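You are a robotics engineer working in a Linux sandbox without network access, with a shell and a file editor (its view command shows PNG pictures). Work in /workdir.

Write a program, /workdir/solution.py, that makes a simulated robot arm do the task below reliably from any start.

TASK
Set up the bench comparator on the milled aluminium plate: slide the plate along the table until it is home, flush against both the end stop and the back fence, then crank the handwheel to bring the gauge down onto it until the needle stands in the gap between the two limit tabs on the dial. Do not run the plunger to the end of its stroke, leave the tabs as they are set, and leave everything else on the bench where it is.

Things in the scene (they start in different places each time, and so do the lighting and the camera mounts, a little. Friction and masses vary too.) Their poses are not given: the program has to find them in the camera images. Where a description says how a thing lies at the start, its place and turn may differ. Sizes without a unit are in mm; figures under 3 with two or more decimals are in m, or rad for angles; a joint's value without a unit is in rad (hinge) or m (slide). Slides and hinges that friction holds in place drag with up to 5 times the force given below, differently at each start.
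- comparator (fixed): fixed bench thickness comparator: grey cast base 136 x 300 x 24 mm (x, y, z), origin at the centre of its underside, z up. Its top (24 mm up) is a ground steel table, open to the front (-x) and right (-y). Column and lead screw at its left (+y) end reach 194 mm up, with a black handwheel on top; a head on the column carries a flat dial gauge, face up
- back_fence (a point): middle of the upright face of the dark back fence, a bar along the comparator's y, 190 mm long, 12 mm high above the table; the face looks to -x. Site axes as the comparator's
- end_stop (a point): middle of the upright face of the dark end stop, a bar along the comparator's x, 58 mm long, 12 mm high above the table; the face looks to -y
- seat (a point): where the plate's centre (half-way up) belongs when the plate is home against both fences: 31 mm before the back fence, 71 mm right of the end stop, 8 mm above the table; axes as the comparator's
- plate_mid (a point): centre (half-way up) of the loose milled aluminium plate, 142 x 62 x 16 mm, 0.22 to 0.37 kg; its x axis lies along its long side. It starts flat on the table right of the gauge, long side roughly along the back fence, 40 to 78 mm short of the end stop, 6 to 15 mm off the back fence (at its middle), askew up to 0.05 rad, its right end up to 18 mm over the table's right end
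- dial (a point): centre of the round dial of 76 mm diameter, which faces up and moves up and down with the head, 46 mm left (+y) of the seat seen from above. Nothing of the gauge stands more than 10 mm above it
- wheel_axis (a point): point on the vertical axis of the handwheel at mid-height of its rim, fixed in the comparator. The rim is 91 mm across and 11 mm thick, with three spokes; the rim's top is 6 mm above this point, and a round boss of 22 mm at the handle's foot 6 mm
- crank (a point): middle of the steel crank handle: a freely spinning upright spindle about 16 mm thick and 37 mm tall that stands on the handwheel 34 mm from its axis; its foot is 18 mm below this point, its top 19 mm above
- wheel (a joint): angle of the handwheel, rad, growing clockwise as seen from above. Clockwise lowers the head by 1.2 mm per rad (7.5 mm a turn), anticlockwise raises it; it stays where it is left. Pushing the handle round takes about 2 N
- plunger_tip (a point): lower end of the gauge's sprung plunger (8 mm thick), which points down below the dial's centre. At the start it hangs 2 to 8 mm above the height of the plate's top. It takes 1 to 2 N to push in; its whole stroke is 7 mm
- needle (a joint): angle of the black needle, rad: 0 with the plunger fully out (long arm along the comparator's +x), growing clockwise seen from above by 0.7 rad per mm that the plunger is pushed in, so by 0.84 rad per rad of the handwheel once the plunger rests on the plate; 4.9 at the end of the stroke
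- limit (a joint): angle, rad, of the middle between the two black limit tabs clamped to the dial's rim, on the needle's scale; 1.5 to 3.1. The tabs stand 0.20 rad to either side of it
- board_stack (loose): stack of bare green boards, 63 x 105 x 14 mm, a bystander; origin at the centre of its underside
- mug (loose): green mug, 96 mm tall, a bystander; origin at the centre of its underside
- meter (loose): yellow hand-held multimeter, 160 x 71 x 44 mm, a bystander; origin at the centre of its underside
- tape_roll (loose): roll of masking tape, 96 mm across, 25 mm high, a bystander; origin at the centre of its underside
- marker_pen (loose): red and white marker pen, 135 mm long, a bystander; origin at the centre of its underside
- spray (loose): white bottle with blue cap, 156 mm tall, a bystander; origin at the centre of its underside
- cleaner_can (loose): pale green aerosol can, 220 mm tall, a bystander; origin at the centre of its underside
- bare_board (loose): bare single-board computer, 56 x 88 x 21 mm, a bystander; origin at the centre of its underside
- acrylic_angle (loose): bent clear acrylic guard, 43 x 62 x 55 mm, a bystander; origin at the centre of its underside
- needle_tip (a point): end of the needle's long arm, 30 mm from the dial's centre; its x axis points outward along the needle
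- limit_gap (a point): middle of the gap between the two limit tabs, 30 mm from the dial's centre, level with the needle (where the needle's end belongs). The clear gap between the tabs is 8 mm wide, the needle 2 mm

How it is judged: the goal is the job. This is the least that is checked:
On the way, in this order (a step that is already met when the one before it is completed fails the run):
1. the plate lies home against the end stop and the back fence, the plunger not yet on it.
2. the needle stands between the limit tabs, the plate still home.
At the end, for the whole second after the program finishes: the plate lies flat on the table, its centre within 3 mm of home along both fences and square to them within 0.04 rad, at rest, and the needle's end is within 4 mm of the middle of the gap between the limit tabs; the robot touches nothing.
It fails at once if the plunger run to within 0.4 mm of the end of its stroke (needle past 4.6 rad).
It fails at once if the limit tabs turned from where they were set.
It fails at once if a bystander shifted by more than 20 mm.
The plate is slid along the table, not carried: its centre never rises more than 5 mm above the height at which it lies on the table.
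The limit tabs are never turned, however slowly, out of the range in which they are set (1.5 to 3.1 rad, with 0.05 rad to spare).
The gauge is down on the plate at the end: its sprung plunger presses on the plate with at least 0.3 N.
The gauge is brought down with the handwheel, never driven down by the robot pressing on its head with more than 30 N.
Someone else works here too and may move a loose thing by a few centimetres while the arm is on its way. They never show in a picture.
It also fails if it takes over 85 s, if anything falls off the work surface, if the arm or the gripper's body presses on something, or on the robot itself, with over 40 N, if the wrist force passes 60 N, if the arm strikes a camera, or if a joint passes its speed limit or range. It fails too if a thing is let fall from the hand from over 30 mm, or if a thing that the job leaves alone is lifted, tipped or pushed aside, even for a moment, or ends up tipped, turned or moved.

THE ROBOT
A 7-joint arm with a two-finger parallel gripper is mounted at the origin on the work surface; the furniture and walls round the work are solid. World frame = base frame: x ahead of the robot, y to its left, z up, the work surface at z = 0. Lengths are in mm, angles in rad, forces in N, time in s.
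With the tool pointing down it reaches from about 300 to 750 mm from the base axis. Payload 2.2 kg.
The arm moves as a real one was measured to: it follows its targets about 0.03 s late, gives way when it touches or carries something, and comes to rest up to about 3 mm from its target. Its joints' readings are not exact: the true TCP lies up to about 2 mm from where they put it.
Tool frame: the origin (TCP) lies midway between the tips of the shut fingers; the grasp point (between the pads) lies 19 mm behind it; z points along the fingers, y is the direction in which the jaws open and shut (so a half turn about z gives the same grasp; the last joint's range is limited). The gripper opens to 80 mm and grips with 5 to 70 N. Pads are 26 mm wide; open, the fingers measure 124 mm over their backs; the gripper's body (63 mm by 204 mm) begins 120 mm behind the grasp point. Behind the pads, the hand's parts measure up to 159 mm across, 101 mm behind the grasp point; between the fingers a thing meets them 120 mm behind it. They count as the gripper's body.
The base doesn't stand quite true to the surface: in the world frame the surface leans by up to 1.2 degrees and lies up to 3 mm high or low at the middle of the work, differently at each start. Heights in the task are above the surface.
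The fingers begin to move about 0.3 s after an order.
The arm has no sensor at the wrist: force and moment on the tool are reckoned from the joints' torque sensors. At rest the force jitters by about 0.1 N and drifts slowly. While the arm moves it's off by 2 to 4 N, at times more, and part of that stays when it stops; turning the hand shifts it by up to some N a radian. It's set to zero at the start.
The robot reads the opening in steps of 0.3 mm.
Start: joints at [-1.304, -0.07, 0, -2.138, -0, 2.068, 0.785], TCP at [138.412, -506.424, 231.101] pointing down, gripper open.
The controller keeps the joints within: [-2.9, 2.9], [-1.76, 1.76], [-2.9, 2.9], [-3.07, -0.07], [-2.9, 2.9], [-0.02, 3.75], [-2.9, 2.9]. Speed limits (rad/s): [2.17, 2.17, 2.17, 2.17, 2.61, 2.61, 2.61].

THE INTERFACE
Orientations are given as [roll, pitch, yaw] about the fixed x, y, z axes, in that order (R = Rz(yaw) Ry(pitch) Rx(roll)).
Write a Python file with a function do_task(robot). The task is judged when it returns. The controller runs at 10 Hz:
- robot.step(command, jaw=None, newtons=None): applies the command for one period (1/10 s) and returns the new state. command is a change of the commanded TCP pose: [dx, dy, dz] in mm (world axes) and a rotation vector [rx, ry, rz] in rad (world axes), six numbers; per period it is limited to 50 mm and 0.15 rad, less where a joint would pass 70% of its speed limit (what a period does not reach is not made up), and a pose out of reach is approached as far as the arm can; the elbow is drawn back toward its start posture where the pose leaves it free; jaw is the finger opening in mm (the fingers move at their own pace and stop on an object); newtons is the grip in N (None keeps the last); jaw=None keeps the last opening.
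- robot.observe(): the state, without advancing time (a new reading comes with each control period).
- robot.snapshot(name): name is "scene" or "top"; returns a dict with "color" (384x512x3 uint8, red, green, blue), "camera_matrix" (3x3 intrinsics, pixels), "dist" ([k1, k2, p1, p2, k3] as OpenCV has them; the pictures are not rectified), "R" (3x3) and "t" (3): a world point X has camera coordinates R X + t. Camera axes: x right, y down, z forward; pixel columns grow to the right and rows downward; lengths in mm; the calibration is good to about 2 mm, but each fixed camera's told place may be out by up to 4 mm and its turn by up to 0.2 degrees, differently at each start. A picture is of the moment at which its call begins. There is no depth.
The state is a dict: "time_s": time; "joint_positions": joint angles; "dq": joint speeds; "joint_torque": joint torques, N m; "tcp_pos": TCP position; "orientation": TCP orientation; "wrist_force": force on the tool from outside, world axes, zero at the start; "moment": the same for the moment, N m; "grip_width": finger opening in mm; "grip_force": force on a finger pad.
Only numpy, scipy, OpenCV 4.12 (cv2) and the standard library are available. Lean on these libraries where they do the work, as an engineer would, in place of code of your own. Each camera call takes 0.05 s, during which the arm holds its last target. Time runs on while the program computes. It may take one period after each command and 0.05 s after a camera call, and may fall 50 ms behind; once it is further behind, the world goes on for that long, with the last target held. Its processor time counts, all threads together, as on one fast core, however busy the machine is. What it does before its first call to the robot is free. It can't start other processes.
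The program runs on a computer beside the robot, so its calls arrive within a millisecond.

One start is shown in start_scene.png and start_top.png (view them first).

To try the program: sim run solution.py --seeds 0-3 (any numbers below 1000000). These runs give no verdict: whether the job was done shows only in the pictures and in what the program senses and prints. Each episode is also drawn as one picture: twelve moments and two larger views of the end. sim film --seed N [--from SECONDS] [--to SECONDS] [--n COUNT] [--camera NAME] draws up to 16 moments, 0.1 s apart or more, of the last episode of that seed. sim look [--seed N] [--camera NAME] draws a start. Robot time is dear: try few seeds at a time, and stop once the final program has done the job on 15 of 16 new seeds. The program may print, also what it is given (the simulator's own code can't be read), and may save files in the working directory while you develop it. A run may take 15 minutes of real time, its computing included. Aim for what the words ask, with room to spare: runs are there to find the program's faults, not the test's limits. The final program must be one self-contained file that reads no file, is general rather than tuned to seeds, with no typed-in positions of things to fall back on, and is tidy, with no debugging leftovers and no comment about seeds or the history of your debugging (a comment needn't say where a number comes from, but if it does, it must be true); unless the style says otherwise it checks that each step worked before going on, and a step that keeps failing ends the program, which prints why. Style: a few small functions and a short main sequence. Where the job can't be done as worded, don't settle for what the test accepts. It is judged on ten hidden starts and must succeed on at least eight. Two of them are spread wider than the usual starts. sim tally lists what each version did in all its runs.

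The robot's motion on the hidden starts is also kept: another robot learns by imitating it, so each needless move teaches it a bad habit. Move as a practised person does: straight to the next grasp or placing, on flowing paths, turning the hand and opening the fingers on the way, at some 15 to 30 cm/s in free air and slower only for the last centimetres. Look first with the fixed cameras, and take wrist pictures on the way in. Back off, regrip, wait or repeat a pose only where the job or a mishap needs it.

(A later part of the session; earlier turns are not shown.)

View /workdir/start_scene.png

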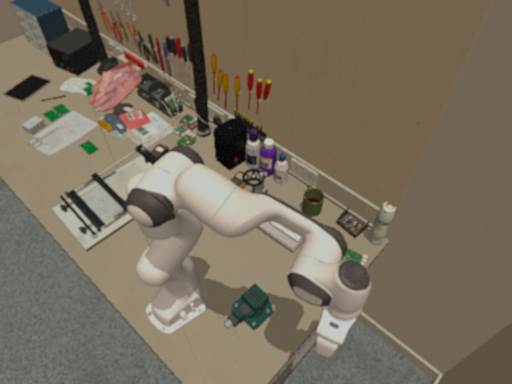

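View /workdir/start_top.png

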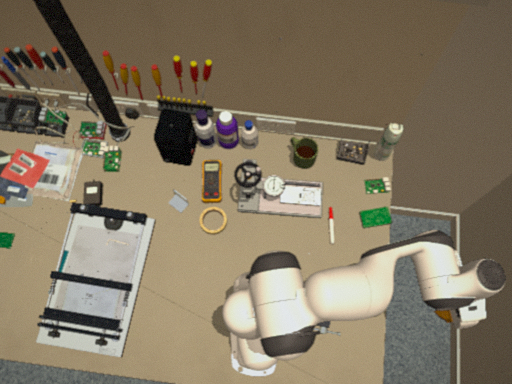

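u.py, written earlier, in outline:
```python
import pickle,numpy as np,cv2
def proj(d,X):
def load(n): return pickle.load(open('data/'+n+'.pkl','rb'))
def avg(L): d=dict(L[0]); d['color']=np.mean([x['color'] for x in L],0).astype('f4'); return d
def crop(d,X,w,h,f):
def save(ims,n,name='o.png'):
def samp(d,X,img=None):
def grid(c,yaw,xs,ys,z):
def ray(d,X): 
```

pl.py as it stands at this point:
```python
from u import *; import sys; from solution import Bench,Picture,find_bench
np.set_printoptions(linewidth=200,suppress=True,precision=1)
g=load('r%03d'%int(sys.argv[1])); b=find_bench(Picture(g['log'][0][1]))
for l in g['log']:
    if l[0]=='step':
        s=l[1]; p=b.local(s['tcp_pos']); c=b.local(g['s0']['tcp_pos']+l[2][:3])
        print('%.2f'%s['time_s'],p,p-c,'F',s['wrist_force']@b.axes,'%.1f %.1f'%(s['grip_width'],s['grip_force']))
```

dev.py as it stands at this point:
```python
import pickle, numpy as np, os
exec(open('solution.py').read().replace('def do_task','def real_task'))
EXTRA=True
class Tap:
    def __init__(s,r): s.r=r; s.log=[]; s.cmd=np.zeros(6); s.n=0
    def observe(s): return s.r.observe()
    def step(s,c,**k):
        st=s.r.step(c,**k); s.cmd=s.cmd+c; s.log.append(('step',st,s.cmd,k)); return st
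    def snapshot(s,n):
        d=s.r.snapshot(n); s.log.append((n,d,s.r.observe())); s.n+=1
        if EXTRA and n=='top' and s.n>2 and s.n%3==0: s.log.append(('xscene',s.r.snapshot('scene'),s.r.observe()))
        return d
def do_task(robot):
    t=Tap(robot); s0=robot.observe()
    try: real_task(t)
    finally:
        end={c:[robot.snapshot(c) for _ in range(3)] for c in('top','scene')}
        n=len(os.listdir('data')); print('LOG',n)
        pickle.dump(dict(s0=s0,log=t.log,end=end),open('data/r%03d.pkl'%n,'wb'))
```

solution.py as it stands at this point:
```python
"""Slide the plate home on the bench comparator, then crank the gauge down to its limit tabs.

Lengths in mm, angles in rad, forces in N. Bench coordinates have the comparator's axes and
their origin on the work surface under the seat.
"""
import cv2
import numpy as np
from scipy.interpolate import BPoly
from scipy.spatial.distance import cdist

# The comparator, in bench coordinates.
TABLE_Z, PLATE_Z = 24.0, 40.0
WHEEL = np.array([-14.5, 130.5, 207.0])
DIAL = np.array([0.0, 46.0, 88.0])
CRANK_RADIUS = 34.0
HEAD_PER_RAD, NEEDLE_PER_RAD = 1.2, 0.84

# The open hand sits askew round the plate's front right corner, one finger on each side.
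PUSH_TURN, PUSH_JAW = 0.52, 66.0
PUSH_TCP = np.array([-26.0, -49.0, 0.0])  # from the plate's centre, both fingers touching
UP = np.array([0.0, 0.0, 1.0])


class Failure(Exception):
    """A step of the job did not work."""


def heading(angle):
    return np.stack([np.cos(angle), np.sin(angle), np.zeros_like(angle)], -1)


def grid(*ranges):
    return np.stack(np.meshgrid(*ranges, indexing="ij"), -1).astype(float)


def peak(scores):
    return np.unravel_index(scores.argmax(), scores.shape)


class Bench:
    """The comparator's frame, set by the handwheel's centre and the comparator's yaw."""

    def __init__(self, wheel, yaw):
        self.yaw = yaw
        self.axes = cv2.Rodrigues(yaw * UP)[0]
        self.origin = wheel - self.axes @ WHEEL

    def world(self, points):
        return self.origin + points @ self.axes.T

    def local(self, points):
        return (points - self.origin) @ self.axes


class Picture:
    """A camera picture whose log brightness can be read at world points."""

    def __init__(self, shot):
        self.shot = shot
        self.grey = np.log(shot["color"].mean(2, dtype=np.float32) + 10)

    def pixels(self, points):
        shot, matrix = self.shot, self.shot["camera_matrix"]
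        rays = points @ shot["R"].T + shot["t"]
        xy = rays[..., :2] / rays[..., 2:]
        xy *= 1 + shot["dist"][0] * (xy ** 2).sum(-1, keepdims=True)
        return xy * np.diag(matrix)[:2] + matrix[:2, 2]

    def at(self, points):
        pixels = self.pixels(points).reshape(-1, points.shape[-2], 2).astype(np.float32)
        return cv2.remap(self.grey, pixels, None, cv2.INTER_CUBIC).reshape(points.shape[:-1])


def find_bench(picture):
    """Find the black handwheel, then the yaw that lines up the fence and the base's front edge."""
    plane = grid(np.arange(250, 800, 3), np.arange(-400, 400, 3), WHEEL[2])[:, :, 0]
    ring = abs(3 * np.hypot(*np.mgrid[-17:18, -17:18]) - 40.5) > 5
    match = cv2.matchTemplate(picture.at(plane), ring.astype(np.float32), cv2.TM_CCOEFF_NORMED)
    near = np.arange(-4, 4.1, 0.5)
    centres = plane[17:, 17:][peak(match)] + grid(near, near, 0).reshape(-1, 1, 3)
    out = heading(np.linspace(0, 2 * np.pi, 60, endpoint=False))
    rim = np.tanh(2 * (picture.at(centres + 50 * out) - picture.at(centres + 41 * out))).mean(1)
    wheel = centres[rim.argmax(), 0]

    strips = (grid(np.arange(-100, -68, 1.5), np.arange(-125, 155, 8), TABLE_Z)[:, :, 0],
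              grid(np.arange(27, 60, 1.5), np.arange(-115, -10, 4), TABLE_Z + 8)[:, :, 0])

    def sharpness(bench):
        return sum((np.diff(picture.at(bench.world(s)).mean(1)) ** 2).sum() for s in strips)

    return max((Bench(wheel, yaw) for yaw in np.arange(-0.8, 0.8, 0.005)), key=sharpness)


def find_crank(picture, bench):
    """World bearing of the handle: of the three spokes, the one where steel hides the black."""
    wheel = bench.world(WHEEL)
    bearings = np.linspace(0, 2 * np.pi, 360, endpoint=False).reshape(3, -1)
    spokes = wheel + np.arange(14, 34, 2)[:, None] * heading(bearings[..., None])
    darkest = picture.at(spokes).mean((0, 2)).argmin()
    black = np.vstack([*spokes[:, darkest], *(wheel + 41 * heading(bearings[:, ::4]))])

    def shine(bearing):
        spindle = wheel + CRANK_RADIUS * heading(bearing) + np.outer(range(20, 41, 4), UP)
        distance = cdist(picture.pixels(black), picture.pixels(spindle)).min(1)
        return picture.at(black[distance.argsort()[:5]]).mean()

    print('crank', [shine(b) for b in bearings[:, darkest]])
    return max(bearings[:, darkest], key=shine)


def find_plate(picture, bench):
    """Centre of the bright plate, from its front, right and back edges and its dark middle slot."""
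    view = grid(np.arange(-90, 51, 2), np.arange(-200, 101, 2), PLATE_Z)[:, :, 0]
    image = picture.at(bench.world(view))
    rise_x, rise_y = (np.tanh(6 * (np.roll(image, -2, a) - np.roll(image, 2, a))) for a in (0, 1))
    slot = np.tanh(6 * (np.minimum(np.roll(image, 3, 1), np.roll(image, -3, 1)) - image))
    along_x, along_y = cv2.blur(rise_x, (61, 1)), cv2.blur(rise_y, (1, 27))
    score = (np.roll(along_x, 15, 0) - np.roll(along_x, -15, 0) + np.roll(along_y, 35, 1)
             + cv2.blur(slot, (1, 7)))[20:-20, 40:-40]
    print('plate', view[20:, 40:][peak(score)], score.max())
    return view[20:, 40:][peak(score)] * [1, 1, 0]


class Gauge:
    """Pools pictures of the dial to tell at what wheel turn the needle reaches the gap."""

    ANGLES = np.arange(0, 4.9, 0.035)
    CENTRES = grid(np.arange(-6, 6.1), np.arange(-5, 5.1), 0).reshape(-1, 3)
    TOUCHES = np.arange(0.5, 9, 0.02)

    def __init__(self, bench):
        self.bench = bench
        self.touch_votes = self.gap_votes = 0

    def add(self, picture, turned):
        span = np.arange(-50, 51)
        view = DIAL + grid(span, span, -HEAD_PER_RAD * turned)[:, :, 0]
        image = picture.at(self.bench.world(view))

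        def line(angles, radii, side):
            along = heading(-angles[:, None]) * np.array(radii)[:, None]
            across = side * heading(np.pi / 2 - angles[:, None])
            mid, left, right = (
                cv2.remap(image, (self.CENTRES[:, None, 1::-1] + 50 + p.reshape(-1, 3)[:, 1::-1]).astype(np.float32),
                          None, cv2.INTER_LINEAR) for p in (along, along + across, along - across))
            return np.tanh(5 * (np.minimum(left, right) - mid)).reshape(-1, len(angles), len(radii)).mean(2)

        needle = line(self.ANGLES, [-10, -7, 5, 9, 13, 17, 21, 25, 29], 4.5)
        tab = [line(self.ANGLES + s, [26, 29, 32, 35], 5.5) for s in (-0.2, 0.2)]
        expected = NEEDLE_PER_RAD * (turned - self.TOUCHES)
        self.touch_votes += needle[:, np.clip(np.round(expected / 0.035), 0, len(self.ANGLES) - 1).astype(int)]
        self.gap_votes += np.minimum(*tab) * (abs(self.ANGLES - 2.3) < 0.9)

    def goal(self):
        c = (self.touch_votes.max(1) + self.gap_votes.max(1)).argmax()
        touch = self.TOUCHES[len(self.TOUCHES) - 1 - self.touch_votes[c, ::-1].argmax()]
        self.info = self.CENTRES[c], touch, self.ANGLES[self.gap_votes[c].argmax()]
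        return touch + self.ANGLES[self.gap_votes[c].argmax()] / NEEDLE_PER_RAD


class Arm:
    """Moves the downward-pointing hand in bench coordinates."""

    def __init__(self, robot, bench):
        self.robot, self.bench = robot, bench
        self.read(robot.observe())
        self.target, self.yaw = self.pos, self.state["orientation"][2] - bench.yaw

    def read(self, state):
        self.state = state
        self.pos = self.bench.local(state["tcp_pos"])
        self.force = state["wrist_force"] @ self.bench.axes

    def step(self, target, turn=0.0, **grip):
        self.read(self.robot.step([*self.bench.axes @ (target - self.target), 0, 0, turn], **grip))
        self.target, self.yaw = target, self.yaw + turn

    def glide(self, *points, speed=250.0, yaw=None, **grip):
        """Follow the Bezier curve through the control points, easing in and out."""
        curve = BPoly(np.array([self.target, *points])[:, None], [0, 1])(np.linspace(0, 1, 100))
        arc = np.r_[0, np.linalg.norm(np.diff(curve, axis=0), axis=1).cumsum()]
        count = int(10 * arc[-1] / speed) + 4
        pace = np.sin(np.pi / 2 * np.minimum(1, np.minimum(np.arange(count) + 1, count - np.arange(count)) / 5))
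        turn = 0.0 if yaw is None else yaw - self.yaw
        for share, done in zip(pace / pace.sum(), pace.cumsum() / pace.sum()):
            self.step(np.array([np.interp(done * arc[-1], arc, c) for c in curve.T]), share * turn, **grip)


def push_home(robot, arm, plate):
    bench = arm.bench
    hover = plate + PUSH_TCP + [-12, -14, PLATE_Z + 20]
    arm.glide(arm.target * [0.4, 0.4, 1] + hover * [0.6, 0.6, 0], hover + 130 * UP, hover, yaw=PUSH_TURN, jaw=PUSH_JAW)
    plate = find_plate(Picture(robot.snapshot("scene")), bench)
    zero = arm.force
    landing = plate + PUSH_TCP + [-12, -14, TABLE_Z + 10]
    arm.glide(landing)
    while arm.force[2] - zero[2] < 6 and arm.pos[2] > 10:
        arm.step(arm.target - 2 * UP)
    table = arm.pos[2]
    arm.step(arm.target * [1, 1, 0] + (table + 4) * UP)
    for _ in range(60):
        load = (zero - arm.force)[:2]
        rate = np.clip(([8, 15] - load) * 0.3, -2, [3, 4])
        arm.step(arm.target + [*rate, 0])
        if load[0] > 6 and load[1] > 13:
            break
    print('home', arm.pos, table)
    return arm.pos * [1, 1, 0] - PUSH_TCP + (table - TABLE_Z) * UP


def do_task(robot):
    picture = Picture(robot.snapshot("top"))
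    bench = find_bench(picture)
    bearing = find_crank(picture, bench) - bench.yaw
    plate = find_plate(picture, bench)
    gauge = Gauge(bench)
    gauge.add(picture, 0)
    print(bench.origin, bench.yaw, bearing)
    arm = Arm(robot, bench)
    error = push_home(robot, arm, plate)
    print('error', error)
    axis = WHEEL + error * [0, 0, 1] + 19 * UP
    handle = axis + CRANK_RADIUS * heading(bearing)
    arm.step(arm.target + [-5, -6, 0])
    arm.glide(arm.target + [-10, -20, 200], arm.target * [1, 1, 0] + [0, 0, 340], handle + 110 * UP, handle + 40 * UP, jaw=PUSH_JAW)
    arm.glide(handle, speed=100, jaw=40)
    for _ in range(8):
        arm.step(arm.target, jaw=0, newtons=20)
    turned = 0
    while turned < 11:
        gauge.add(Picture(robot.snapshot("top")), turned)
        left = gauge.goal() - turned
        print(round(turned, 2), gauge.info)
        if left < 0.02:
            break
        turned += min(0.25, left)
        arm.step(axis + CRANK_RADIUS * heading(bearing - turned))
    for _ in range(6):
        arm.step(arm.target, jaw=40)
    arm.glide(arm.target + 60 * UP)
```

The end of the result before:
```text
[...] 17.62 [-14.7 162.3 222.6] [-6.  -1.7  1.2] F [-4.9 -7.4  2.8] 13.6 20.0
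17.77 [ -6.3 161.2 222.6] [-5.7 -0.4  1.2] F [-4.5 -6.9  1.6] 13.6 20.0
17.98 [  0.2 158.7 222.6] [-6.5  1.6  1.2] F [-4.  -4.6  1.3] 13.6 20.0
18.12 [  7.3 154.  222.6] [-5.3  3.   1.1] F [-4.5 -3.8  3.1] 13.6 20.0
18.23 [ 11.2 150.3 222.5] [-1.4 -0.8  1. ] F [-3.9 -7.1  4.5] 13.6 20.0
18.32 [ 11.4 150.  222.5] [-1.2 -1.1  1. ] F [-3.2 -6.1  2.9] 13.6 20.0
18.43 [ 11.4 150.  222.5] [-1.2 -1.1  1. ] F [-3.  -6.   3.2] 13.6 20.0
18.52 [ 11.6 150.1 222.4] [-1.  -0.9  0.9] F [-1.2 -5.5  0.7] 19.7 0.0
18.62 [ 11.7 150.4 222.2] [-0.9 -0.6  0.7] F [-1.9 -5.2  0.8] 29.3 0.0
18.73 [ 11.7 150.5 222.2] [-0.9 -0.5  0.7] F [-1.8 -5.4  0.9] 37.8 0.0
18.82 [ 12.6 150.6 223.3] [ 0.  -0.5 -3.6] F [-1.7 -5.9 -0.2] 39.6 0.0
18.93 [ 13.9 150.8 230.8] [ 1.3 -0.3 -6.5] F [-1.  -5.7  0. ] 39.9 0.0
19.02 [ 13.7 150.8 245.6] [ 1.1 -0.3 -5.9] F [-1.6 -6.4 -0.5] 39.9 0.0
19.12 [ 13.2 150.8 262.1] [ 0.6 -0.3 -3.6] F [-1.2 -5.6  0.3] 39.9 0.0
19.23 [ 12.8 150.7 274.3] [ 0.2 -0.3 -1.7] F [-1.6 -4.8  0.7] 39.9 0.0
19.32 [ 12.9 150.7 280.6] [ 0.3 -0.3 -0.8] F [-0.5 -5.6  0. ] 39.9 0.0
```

```bash
cd /workdir; python3 -c "
from u import *
g=load('r008'); L=g['log']
ims=[crop(l[1],[446,-60,80],60,45,4.5) for l in L if l[0]=='scene']+[crop(l[1],[446,20,120],60,45,4.5) for l in L if l[0]=='top'][2:26:3]+[crop(l[1],[446,20,120],60,45,4.5) for l in L if l[0]=='xscene'][:3]
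save(ims,3)
"; sim film --seed 5 --from 1.5 --to 7.5 --n 6 --camera scene
```

View /workdir/o.png

```text
picture: /workdir/pics/part_0_5.png
```

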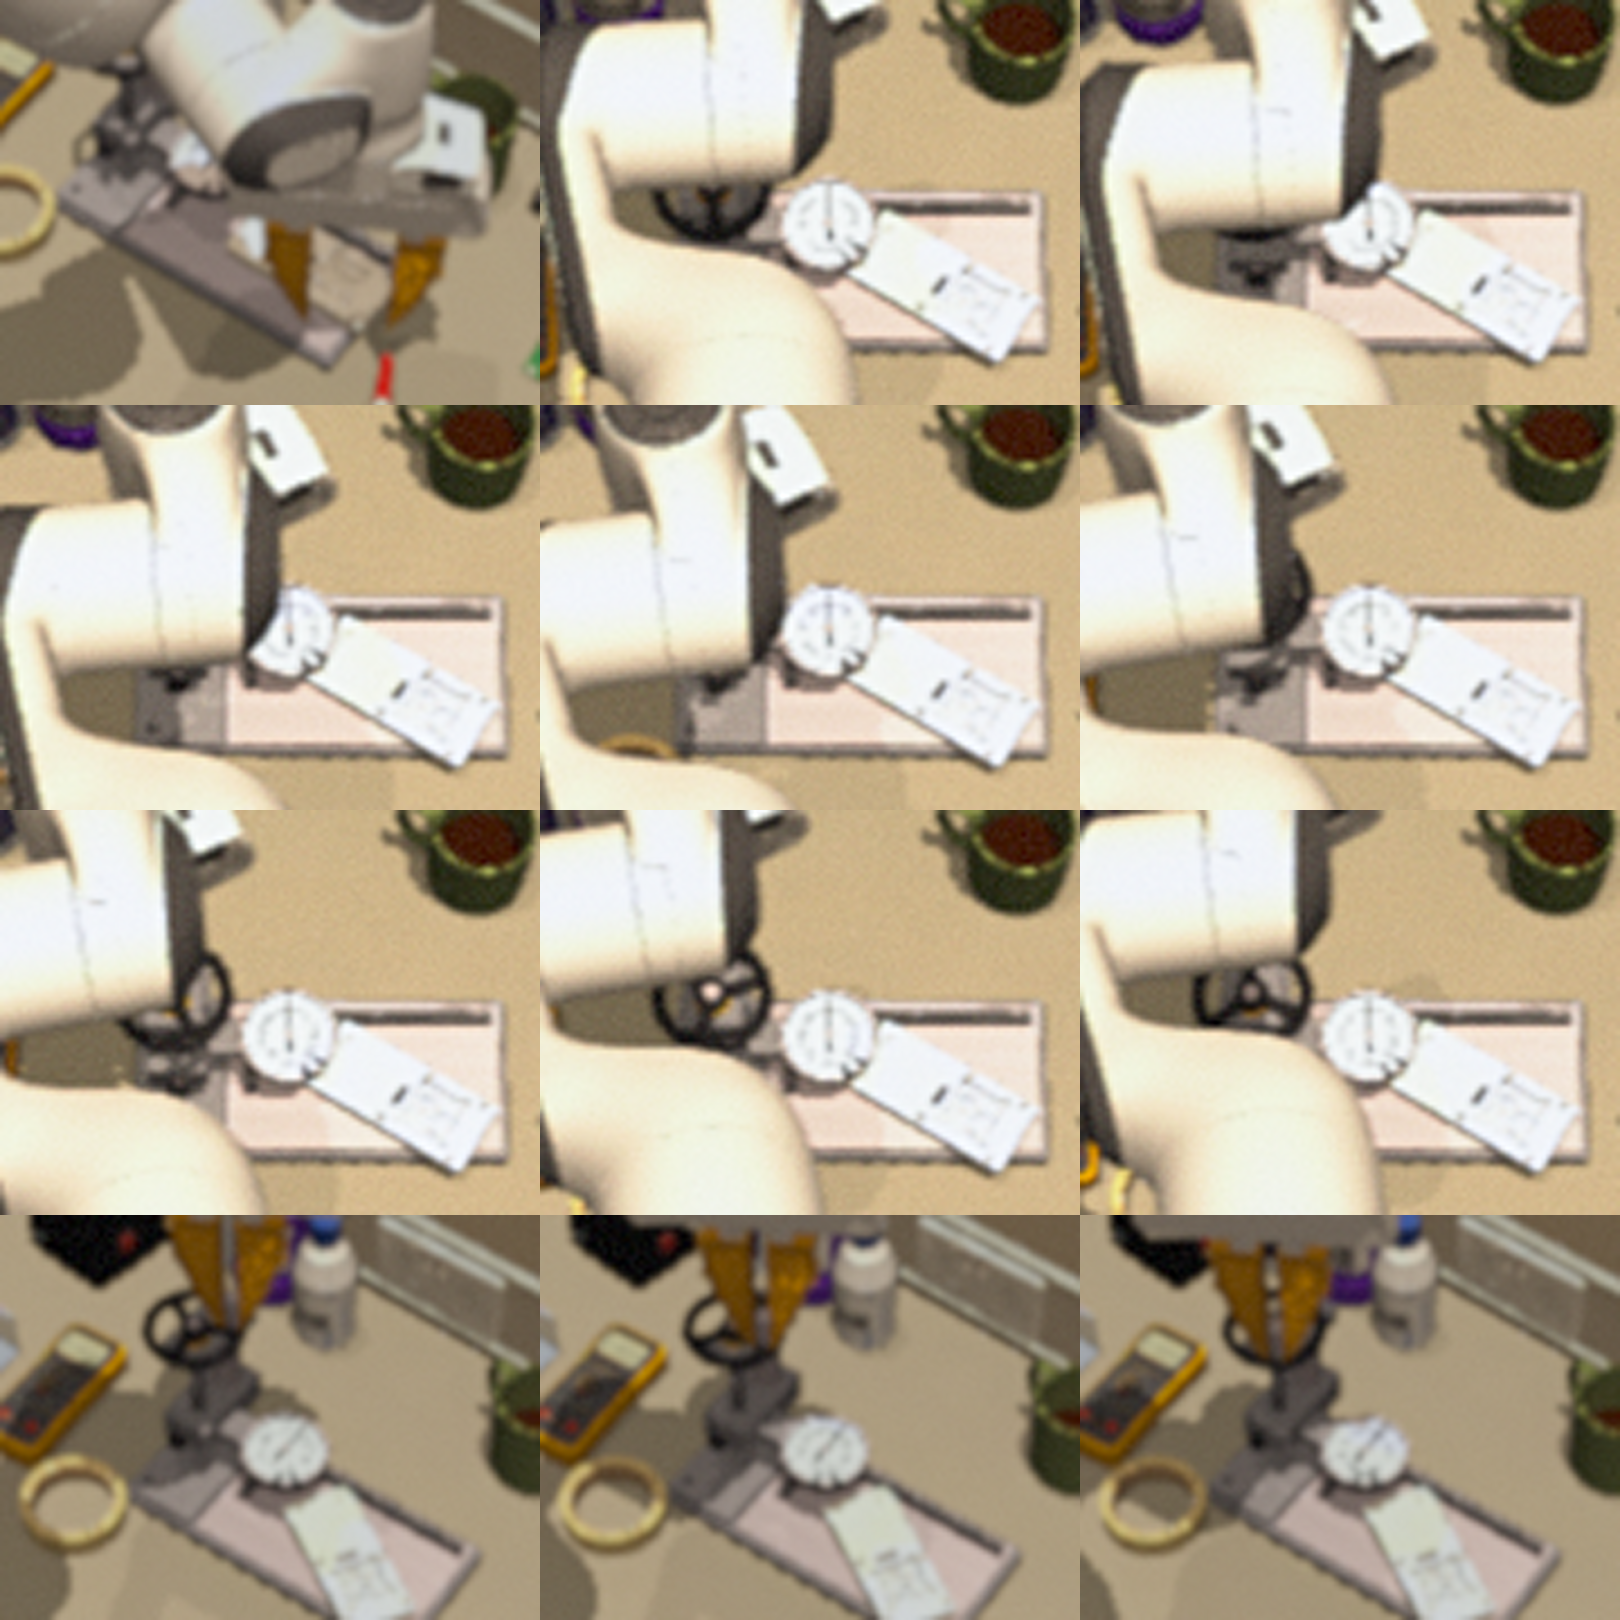

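```bash
cd /workdir; python3 - <<'E'
s=open('solution.py').read()
a=s.index("class Arm:")
s=s[:a]+'''class Arm:
    """Moves the downward-pointing hand in bench coordinates."""

    def __init__(self, robot, bench):
        self.robot, self.bench = robot, bench
        self.read(robot.observe())
        self.target, self.yaw = self.pos, self.state["orientation"][2] - bench.yaw
        self.jaw = None

    def read(self, state):
        self.state = state
        self.pos = self.bench.local(state["tcp_pos"])
        self.force = state["wrist_force"] @ self.bench.axes

    def step(self, target, turn=0.0):
        move = self.bench.axes @ (target - self.target)
        self.read(self.robot.step([*move, 0, 0, turn], jaw=self.jaw, newtons=20))
        self.target, self.yaw = target, self.yaw + turn

    def curve(self, *points, speed=280.0):
        """Targets, one a period, along the Bezier curve with these control points."""
        curve = BPoly(np.array([self.target, *points])[:, None], [0, 1])(np.linspace(0, 1, 100))
        arc = np.r_[0, np.linalg.norm(np.diff(curve, axis=0), axis=1).cumsum()]
        ticks = np.arange(1, int(10 * arc[-1] / speed) + 6)
        pace = np.minimum(1, np.minimum(ticks / 4, ticks[::-1] / 7))
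        return interp1d(arc / arc[-1], curve, axis=0)(pace.cumsum() / pace.cumsum()[-1])


def push_home(robot, arm, plate):
    bench = arm.bench
    hover = plate + PUSH_TCP + [-14, -14, TABLE_Z + 12]
    path = arm.curve(arm.target * [0.3, 0.3, 1] + hover * [0.7, 0.7, 0], hover + 170 * UP, hover + 90 * UP, hover)
    arm.jaw = PUSH_JAW
    turns = np.sin(np.linspace(0.2, 1.3 * np.pi, len(path))).clip(0)
    turns *= (PUSH_TURN - arm.yaw) / turns.sum()
    for target, turn in zip(path, turns):
        arm.step(target, turn)
    zero = arm.force
    while arm.force[2] - zero[2] < 5 and arm.pos[2] > 10:
        arm.step(arm.target - 2.5 * UP)
    table = arm.pos[2]
    arm.target_z = table + 5
    for _ in range(60):
        load = (zero - arm.force)[:2]
        if load[0] > 5 and load[1] > 13:
            break
        rate = np.clip(([7, 16] - load) * 0.5, -2, [4, 6])
        arm.step(np.r_[arm.target[:2] + rate, table + 5])
    print('home', arm.pos, table)
    return arm.pos * [1, 1, 0] - PUSH_TCP + (table - TABLE_Z) * UP


def do_task(robot):
    picture = Picture(robot.snapshot("top"))
    bench = find_bench(picture)
    bearing = find_crank(picture, bench) - bench.yaw
    plate = find_plate(picture, bench)
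    gauge = Gauge(bench)
    gauge.add(picture, 0)
    print(bench.origin, bench.yaw, bearing)
    arm = Arm(robot, bench)
    error = push_home(robot, arm, plate)
    print('error', error)
    assert abs(error).max() < 15
    axis = WHEEL + error * [0, 0, 1] + 19 * UP
    handle = axis + CRANK_RADIUS * heading(bearing)
    arm.step(arm.pos + [-2, -2, 0])
    path = arm.curve(arm.target + [-15, -25, 30], arm.target + [0, -20, 330], arm.target + 330 * UP, handle + 130 * UP, handle + 70 * UP, handle)
    for i, target in enumerate(path):
        arm.jaw = PUSH_JAW if i < 3 else 44 if i < len(path) - 2 else 0
        arm.step(target)
    while arm.state["grip_force"] < 10 and arm.state["grip_width"] > 5:
        arm.step(arm.target)
    turned = 0
    while turned < 11:
        x, y, _ = arm.pos - axis
        actual = turned + (bearing - turned - np.arctan2(y, x) + np.pi) % (2 * np.pi) - np.pi
        gauge.add(Picture(robot.snapshot("top")), actual)
        left = gauge.goal() - actual
        if abs(left) < 0.03:
            break
        turned += min(0.3, 0.5 * left)
        arm.step(axis + CRANK_RADIUS * heading(bearing - turned))
    print(actual, gauge.info)
    arm.jaw = 44
    while arm.state["grip_width"] < 24:
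        arm.step(arm.pos)
    for target in arm.curve(arm.target + 60 * UP):
        arm.step(target)
'''
s=s.replace("import BPoly","import BPoly, interp1d").replace("np.tanh(5 * (np.minimum(left, right) - mid))","np.tanh(5 * (np.minimum(left, right) - mid)).clip(0)")
open('solution.py','w').write(s)
s=open('dev.py').read()
s=s.replace("and s.n>2 and s.n%3==0","and s.n>1").replace("k)); return st","""k)); s.k=getattr(s,'k',0)+1
        if EXTRA and 8<s.k<27:
            c='top' if s.k<17 else 'scene'; s.log.append(('a'+c,s.r.snapshot(c),s.r.observe()))
        return st""")
open('dev.py','w').write(s)
E
sim run dev.py --seeds 2; python3 pl.py 9
```

```text
seed 2: ran (18.12 s, 0.07 s of it while the program computed)
  peaks (forces smoothed over 0.04 s; joint_speed as a share of its limit): {'wrist_N': 14.6, 'joint_speed': 0.52}
  printed:
    crank [np.float32(3.884399), np.float32(4.3758116), np.float32(3.8061414)]
    plate [-12. -64.  40.] 3.52788
    [473.38727409 -94.26388154   0.        ] -0.01999999999999935 2.3412879051524573
    home [-28.18806896 -46.52153558  24.63426016] 19.526900644060134
    error [-2.18806896  2.47846442 -4.47309936]
    9.484026078663138 (array([2., 0., 0.]), np.float64(7.140000000000006), np.float64(1.9600000000000002))
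    LOG 9
seed 2 drawn, picture: /workdir/pics/film_10_2.png
1 run
0.23 [-324.7 -416.8  230.4] [-2.6 -3.8 -0.1] F [-0.2 -2.3  0.2] 80.6 0.0
0.33 [-316.1 -408.7  230. ] [-3.7 -6.  -0.6] F [-0.8 -2.7 -1.2] 80.6 0.0
0.42 [-302.  -394.   230.4] [-3.9 -6.4  0.1] F [-0.6 -1.7 -0.7] 80.6 0.0
0.53 [-283.7 -374.6  230.9] [-4.9 -7.4  1. ] F [ 0.  -0.8  0.6] 74.2 0.0
0.62 [-263.3 -352.6  230.2] [-3.7 -5.8  1.1] F [2.1 1.  0.6] 67.3 0.0
0.72 [-244.1 -332.   229. ] [-3.6 -5.4  1. ] F [-0.4 -0.9 -0.2] 66.2 0.0
0.82 [-225.6 -312.1  227.4] [-4.4 -5.9  0.9] F [-0.4  0.2 -0.2] 66.0 0.0
0.93 [-206.5 -291.8  225.4] [-4.4 -5.9  1. ] F [-0.3  0.1 -0.4] 66.0 0.0
1.02 [-187.3 -271.2  222.7] [-4.3 -5.5  1.3] F [-0.3  1.7  0.8] 66.0 0.0
1.18 [-171.  -253.2  219.5] [-7.  -7.7  1.8] F [-2.7 -1.3  0.5] 66.0 0.0
1.32 [-152.3 -233.4  215. ] [-7.3 -7.9  2.4] F [-3.  -0.1 -0.1] 66.0 0.0
1.48 [-133.3 -212.   209.6] [-6.9 -6.2  3.7] F [-3.1 -0.3 -0.6] 66.0 0.0
1.62 [-115.8 -193.5  201.2] [-7.5 -6.9  4.5] F [-4.1 -0.9  0.2] 66.0 0.0
1.77 [ -97.8 -174.4  189.9] [-6.7 -6.   5.7] F [-2.8  0.5  1.8] 66.0 0.0
1.93 [ -82.  -157.1  174.9] [-6.1 -4.8  7.7] F [-2.2  0.8  1.3] 66.0 0.0
2.08 [ -69.  -143.2  154.6] [-4.8 -3.3  9.4] F [-2.5  0.9  1.5] 66.0 0.0
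2.23 [ -60.1 -133.8  129.8] [-3.3 -1.6 10.4] F [-2.5  0.8  2.1] 66.0 0.0
2.38 [ -55.6 -129.3  104. ] [-1.9 -0.5  8.2] F [-1.5  1.8  1.7] 66.0 0.0
2.52 [ -53.7 -127.4   83.2] [-1.2  0.1  7.2] F [-1.3  3.3  0.8] 66.0 0.0
2.67 [ -53.1 -126.9   65.9] [-1.   0.3  5.9] F [-1.7  1.9  1.7] 66.0 0.0
2.83 [ -52.8 -126.9   52.3] [-0.8  0.1  4.4] F [-2.1  2.3  0.7] 66.0 0.0
2.98 [ -52.6 -126.9   43.1] [-0.6  0.1  3.1] F [-0.8  1.8 -0.6] 66.0 0.0
3.12 [ -52.5 -127.    37.7] [-0.5 -0.   1.7] F [-1.1  1.6 -0.2] 66.0 0.0
3.27 [ -52.4 -127.1   35.4] [-0.4 -0.1  1.9] F [-0.6  1.5  0.8] 66.0 0.0
3.42 [ -52.5 -127.    33. ] [-0.5  0.   2. ] F [0.4 1.4 0.6] 66.0 0.0
3.58 [ -52.5 -127.    30.3] [-0.5 -0.   1.8] F [-0.6  1.8  1.3] 66.0 0.0
3.73 [ -52.4 -127.    27.9] [-0.4 -0.   1.9] F [-1.1  1.6  0.9] 66.0 0.0
3.83 [ -52.5 -127.    25.5] [-0.5 -0.   2. ] F [-1.8  2.7  1.3] 66.0 0.0
3.92 [ -52.5 -126.9   22.6] [-0.5  0.1  1.6] F [-1.2  2.2  1.2] 66.0 0.0
4.03 [ -52.5 -127.    20. ] [-0.5  0.   1.5] F [-1.2  1.7  2.2] 66.0 1.5
4.12 [ -52.3 -127.1   19.5] [-0.3 -0.1  3.5] F [-1.8  2.4  8. ] 66.0 3.7
4.22 [ -50.6 -125.7   21.2] [-1.8 -4.7 -3.4] F [-1.4  1.5  0. ] 66.0 0.0
4.33 [ -46.4 -118.7   24.9] [-1.  -3.7  0.4] F [ 0.4  1.8 -0.1] 66.0 0.0
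4.42 [ -42.8 -110.5   25.4] [-1.3 -1.5  0.9] F [-1.   2.9  0.8] 66.0 0.0
4.53 [ -39.8 -105.2   25. ] [-1.9 -2.2  0.5] F [-2.2  2.2  1. ] 66.0 0.2
4.62 [ -36.5 -100.2   25.1] [-1.6 -3.2  0.5] F [-1.6  1.1  0. ] 66.0 0.3
4.72 [-33.3 -93.8  25.2] [-1.6 -2.8  0.6] F [-0.4  2.  -0.3] 66.0 0.3
4.83 [-30.4 -87.2  25. ] [-2.6 -2.2  0.5] F [-2.7  2.4 -0.1] 66.0 0.7
4.92 [-27.7 -81.4  24.7] [-2.6 -2.4  0.2] F [-5.6  0.3  2.2] 66.0 2.6
5.03 [-27.6 -76.4  24.3] [-3.8 -3.4 -0.2] F [-6.9  0.7  2.6] 66.0 3.6
5.12 [-27.6 -71.7  24.3] [-4.4 -4.7 -0.2] F [-8.1 -1.3  3.1] 66.0 4.1
5.22 [-27.7 -65.4  24.4] [-4.5 -4.4 -0.1] F [-8.3 -1.   3.6] 66.0 3.8
5.33 [-27.9 -58.6  24.6] [-4.6 -3.6  0. ] F [-7.7 -0.5  3.7] 66.0 3.7
5.42 [-27.9 -52.9  24.6] [-4.9 -3.9  0.1] F [-8.2  0.6  4.1] 66.0 3.9
5.53 [-28.  -47.5  24.7] [-5.  -4.5  0.1] F [-9.  -2.1  2. ] 66.0 4.8
5.62 [-28.1 -46.7  24.6] [-4.6 -9.7  0.1] F [ -8.3 -10.7   2.6] 66.0 8.6
5.72 [-28.2 -46.5  24.6] [ -4.6 -11.3   0.1] F [ -6.6 -12.4   0.8] 66.2 8.9
5.83 [-29.1 -47.9  24.7] [1.1 0.6 0. ] F [-1.3  1.8  2. ] 66.0 1.0
5.92 [-30.6 -51.6  26.8] [ 1.3  0.  -3.8] F [-2.5  2.3 -0.7] 66.0 0.0
6.03 [-31.7 -56.   36.5] [ 2.1 -0.8 -7.6] F [ 0.2  2.4 -1.9] 66.0 0.0
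6.12 [-33.2 -59.1  56.1] [ 2.  -0.8 -8.9] F [-1.4  1.4 -0.9] 66.0 0.0
6.22 [-34.1 -61.6  83.4] [ 1.9 -1.3 -9.6] F [-0.4  2.3 -1.1] 66.0 0.0
6.33 [-34.9 -63.  114.1] [ 1.4 -2.2 -7. ] F [-1.1  1.7 -0.2] 66.0 0.0
6.42 [-35.4 -62.6 142.5] [ 0.8 -2.7 -6.8] F [-1.1  1.6 -0.2] 66.0 0.0
6.53 [-35.1 -60.3 169.3] [ 0.9 -3.  -8.1] F [-1.3  1.8 -1.4] 59.9 0.0
6.62 [-34.5 -56.3 197. ] [ 1.1 -3.5 -8.2] F [-0.9  2.3  0.1] 50.3 0.0
6.72 [-34.3 -50.3 224.9] [ 0.8 -4.6 -7.5] F [-0.7  3.1 -0.3] 44.7 0.0
6.83 [-34.1 -41.1 251.6] [ 0.6 -5.6 -7. ] F [-1.4  1.5  0.7] 44.2 0.0
6.92 [-33.6 -27.6 276.2] [ 0.8 -6.7 -6.5] F [-1.   1.2 -0.4] 43.9 0.0
7.03 [-33.3  -9.1 297.8] [ 0.9 -7.8 -4.9] F [-1.   1.7 -0.1] 43.9 0.0
7.12 [-33.6  14.5 314.1] [ 0.9 -8.6 -2.4] F [-1.   2.3  1. ] 43.9 0.0
7.22 [-34.2  42.  322.8] [ 0.7 -8.5 -0. ] F [-1.   1.1 -0.3] 43.9 0.0
7.33 [-34.8  70.6 323.9] [ 0.8 -7.9  2.1] F [-1.2  3.3  0.4] 43.9 0.0
7.42 [-36.7  98.3 318.2] [-0.3 -7.2  4.4] F [-1.3  1.5 -0.2] 43.9 0.0
7.53 [-38.1 122.9 305.7] [-0.9 -6.2  6.9] F [-0.8  1.9  2.4] 43.9 0.0
7.62 [-39.7 141.4 287.2] [-1.9 -2.8  7. ] F [-2.2  3.3  0. ] 43.9 0.0
7.72 [-39.8 150.2 266.8] [-1.8 -1.3  5.3] F [-1.7  2.8 -1.1] 43.9 0.0
7.83 [-39.2 152.8 249.1] [-1.  -1.4  3.5] F [-0.9  1.8  0.2] 43.9 0.0
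7.92 [-39.1 154.1 236. ] [-0.9 -0.7  2.4] F [-1.3  1.8 -0.6] 43.9 0.0
8.03 [-39.2 154.4 227.3] [-1.  -0.5  1.8] F [-1.   2.2 -0.1] 43.9 0.0
8.12 [-39.1 154.3 222.2] [-1.  -0.6  0.7] F [-1.9  2.4  0.9] 43.9 0.0
8.22 [-38.9 154.3 220.9] [-0.7 -0.6 -0.6] F [-1.5  2.  -0.3] 43.9 0.0
8.32 [-38.8 154.3 221.3] [-0.7 -0.6 -0.2] F [-1.8  2.2 -0.4] 37.8 0.0
8.43 [-38.8 154.3 221.6] [-0.6 -0.5  0.1] F [-1.1  2.1 -0. ] 28.2 0.0
8.53 [-38.8 154.3 221.9] [-0.6 -0.6  0.4] F [-1.1  1.9 -0.4] 18.4 0.0
8.62 [-39.  154.7 222. ] [-0.8 -0.2  0.5] F [-1.8  2.2 -0.7] 13.6 20.0
8.82 [-37.  156.5 222. ] [-7.  -4.3  0.5] F [-4.8 -0.1  1.2] 13.6 20.0
9.03 [-27.  162.4 222.1] [-6.7 -1.6  0.6] F [-5.9  1.   0.8] 13.6 20.0
9.22 [-17.4 164.4 222.2] [-7.3  0.2  0.7] F [-5.6  2.3  0.2] 13.6 20.0
9.43 [ -7.1 163.5 222.2] [-6.7  2.1  0.7] F [-5.1  4.1  1.5] 13.6 20.0
9.62 [  2.4 159.6 222.2] [-5.7  3.8  0.7] F [-4.5  6.2  2.1] 13.6 20.0
9.82 [ 10.3 153.1 222.2] [-4.3  5.1  0.6] F [-3.   6.7 -0. ] 13.6 20.0
10.03 [ 15.8 144.7 222.1] [-2.7  6.1  0.5] F [-1.6  7.2  0.4] 13.6 20.0
10.22 [ 18.6 135.2 222. ] [-0.8  6.7  0.4] F [ 0.4  6.2 -0.9] 13.6 20.0
10.43 [ 18.7 125.3 221.8] [1.4 6.7 0.2] F [-1.2  6.   0.8] 13.6 20.0
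10.62 [ 15.7 115.9 221.6] [3.3 6.2 0.1] F [ 2.   6.  -0.3] 13.6 20.0
10.82 [  9.9 107.3 221.5] [ 4.8  4.6 -0. ] F [ 1.3  3.9 -0.7] 13.6 20.0
11.03 [  1.8 101.  221.4] [ 5.9  2.9 -0.2] F [ 2.6  2.2 -0.4] 13.6 20.0
11.22 [ -7.9  97.3 221.3] [ 6.2  0.8 -0.2] F [ 2.4  2.2 -0.1] 13.6 20.0
11.43 [-18.1  96.6 221.2] [ 6.1 -1.3 -0.3] F [ 1.9  2.5 -0.8] 13.6 20.0
11.62 [-27.4  98.9 221.2] [ 5.9 -3.3 -0.3] F [ 3.3  2.5 -1.5] 13.6 20.0
11.82 [-35.6 103.6 221.2] [ 5.3 -5.4 -0.3] F [ 2.1 -1.   0. ] 13.6 20.0
12.03 [-42.2 110.5 221.3] [ 3.8 -7.3 -0.3] F [ 1.4 -2.6 -0.3] 13.6 20.0
12.22 [-46.9 119.3 221.4] [ 1.5 -8.4 -0.2] F [-1.5 -2.5  0.4] 13.6 20.0
12.43 [-48.9 129.5 221.5] [-1.2 -8.3 -0. ] F [-2.6 -2.6  0.2] 13.6 20.0
12.62 [-47.7 139.4 221.6] [-3.6 -7.9  0.1] F [-6.2 -1.7  2.9] 13.6 20.0
12.82 [-43.3 149.2 221.8] [-5.6 -6.1  0.3] F [-7.4 -0.1  1.8] 13.6 20.0
13.03 [-36.3 157.  222. ] [-6.9 -4.   0.4] F [-5.1  1.4  0.6] 13.6 20.0
13.22 [-27.2 162.3 222.1] [-7.5 -1.8  0.6] F [-6.3  2.1  1. ] 13.6 20.0
13.43 [-17.1 164.5 222.2] [-7.6  0.3  0.6] F [-6.1  2.   0.4] 13.6 20.0
13.62 [ -6.8 163.5 222.2] [-7.   2.3  0.7] F [-3.4  5.6 -0.1] 13.6 20.0
13.82 [  2.7 159.5 222.2] [-5.9  4.   0.7] F [-2.7  4.7  0.1] 13.6 20.0
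14.03 [ 10.4 153.  222.1] [-4.5  5.4  0.6] F [-3.8  5.8  0.1] 13.6 20.0
14.22 [ 15.9 144.5 222.1] [-2.8  6.4  0.5] F [-1.2  7.4 -0.4] 13.6 20.0
14.43 [ 18.7 134.6 222. ] [-0.7  6.6  0.4] F [ 0.4  6.7 -1.7] 13.6 20.0
14.62 [ 18.6 124.8 221.8] [1.5 6.8 0.2] F [-0.4  7.3  1.3] 13.6 20.0
14.82 [ 15.4 115.3 221.6] [3.4 6.  0.1] F [ 0.7  4.6 -0.3] 13.6 20.0
15.03 [ 10.4 107.9 221.5] [ 2.8  3.3 -0. ] F [ 0.1  4.7 -0.5] 13.6 20.0
15.22 [  7.5 105.  221.5] [ 1.4  1.6 -0.1] F [-0.5  3.5 -0.6] 13.6 20.0
15.43 [  7.1 104.7 221.5] [-0.4 -0.3  0. ] F [-0.3  3.5 -0.6] 13.6 20.0
15.53 [  7.1 104.7 221.5] [0. 0. 0.] F [-0.6  3.5 -0.3] 13.6 20.0
15.62 [  7.1 104.7 221.5] [ 0. -0.  0.] F [-0.7  3.6 -0.3] 13.6 20.0
15.72 [  7.1 104.5 221.5] [ 0.  -0.2 -0. ] F [-1.5  2.3  0.2] 19.7 0.0
15.82 [  7.1 104.4 221.5] [ 0.  -0.1 -0. ] F [-1.7  3.   0.1] 29.3 0.0
15.93 [  7.7 104.3 222.8] [ 0.6 -0.2 -3.9] F [-2.   3.3 -0.4] 39.1 0.0
16.02 [  8.3 104.1 230.7] [ 1.2 -0.4 -6.4] F [-1.6  2.6 -1.2] 43.4 0.0
16.12 [  8.3 104.1 245.8] [ 1.2 -0.4 -6. ] F [-1.1  2.2 -1.1] 43.9 0.0
16.23 [  7.7 104.1 261.6] [ 0.6 -0.3 -2.1] F [-1.2  0.9  0.2] 43.9 0.0
16.32 [  7.3 104.2 271.2] [ 0.1 -0.3 -1.4] F [-1.8  2.8 -0.4] 43.9 0.0
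16.43 [  7.7 104.2 276.4] [ 0.5 -0.3 -2.1] F [-0.4  3.  -1.1] 43.9 0.0
16.52 [  7.9 104.2 280.1] [ 0.8 -0.3 -1.3] F [-0.6  1.5 -0.4] 43.9 0.0
```

View /workdir/pics/film_10_2.png

```bash
cd /workdir; cat > dv.py <<'E'
from u import *; import sys; from solution import *
g=load('r%03d'%int(sys.argv[1])); L=g['log']; b=find_bench(Picture(L[0][1]))
s=np.arange(52,-52,-.6); ims=[]
for c in('top','xscene'):
    fr=[l for l in L if l[0]==c][-15:]+[(c,avg(g['end'][c.strip('x')]))]
    for l in fr: ims.append(samp(l[1],b.world(DIAL+grid(s,s,-10)[:,:,0]))*(1 if c=='top' else 1.15))
save(ims,8)
for l in L:
    if l[0][0]=='a': print(l[0],b.local(l[2]['tcp_pos']).round(),end=' '); find_plate(Picture(l[1]),b)
for c in('top','scene'): find_plate(Picture(g['end'][c][0]),b)
E
python3 dv.py 9
```

View /workdir/o.png

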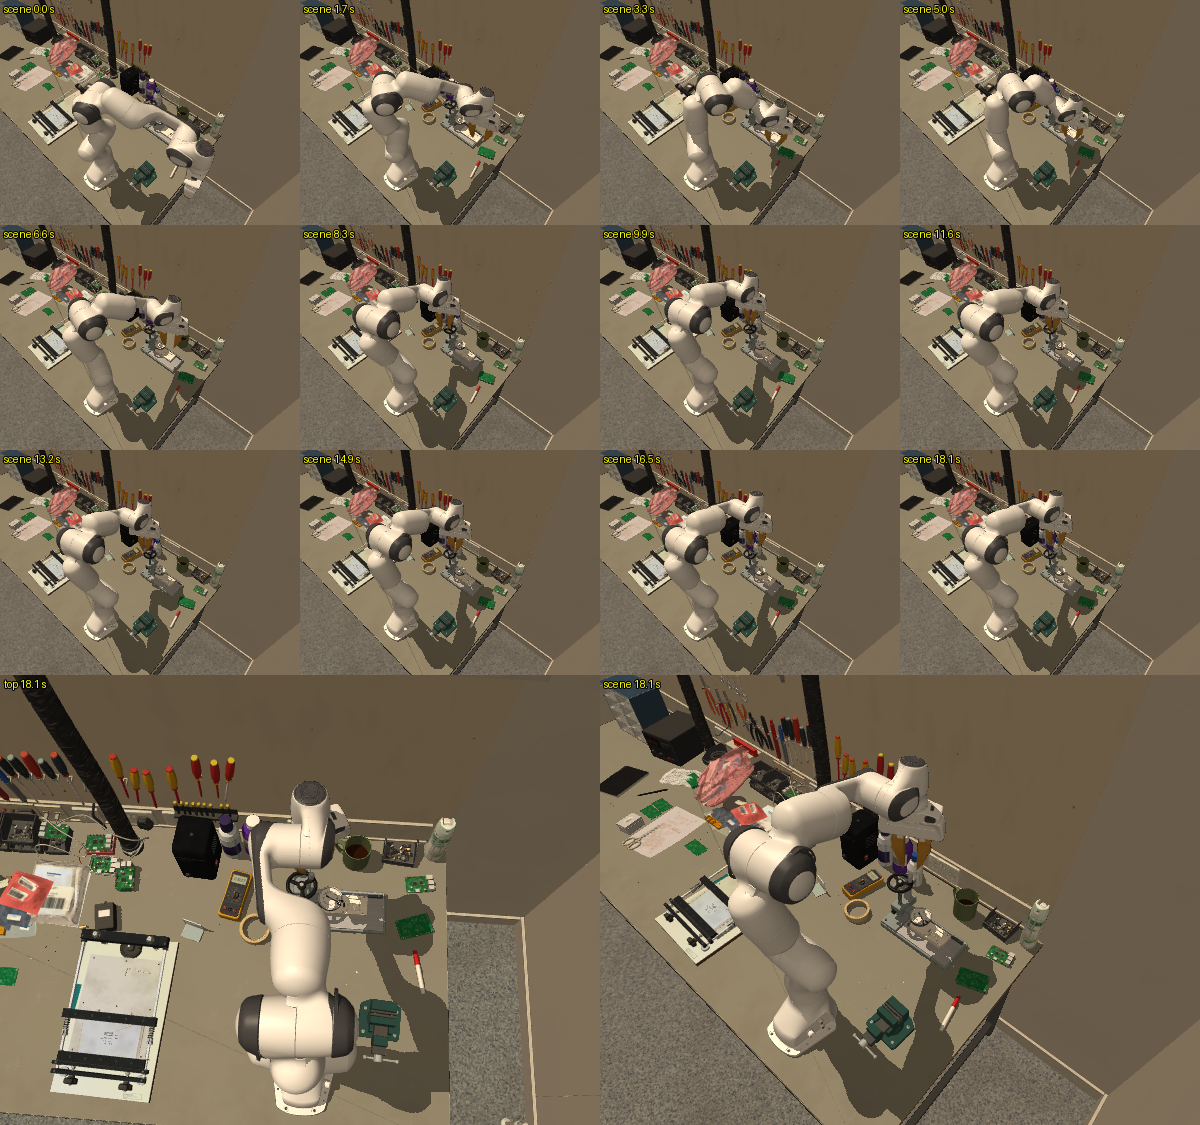

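```text
atop [-179. -263.  221.] plate [-14. -62.  40.] 2.3193598
atop [-165. -247.  218.] plate [-14. -62.  40.] 2.0221689
atop [-145. -225.  213.] plate [-4. 14. 40.] 1.2579842
atop [-127. -205.  207.] plate [-2. -4. 40.] 0.9180416
atop [-109. -186.  197.] plate [-4. 12. 40.] 1.7257165
atop [ -91. -168.  185.] plate [-16. -62.  40.] 1.1200411
atop [ -76. -151.  168.] plate [ -10. -118.   40.] 1.1012523
atop [ -65. -139.  146.] plate [   8. -110.   40.] 0.91886526
ascene [ -58. -132.  120.] plate [-18. -70.  40.] 1.7296635
ascene [ -55. -128.   96.] plate [-20. -72.  40.] 1.4751388
ascene [ -53. -127.   77.] plate [-50. -66.  40.] 1.4647934
ascene [ -53. -127.   60.] plate [-18. -72.  40.] 1.5572277
ascene [ -53. -127.   48.] plate [-18. -72.  40.] 1.5573486
ascene [ -53. -127.   41.] plate [-18. -72.  40.] 1.6024429
ascene [ -52. -127.   37.] plate [-18. -72.  40.] 1.6639735
ascene [ -52. -127.   35.] plate [-18. -72.  40.] 1.6211938
ascene [ -52. -127.   32.] plate [-18. -72.  40.] 1.6577317
ascene [ -52. -127.   29.] plate [-20. -72.  40.] 1.6464717
plate [-2.  2. 40.] 2.5522168
plate [-8.  4. 40.] 2.064908
```

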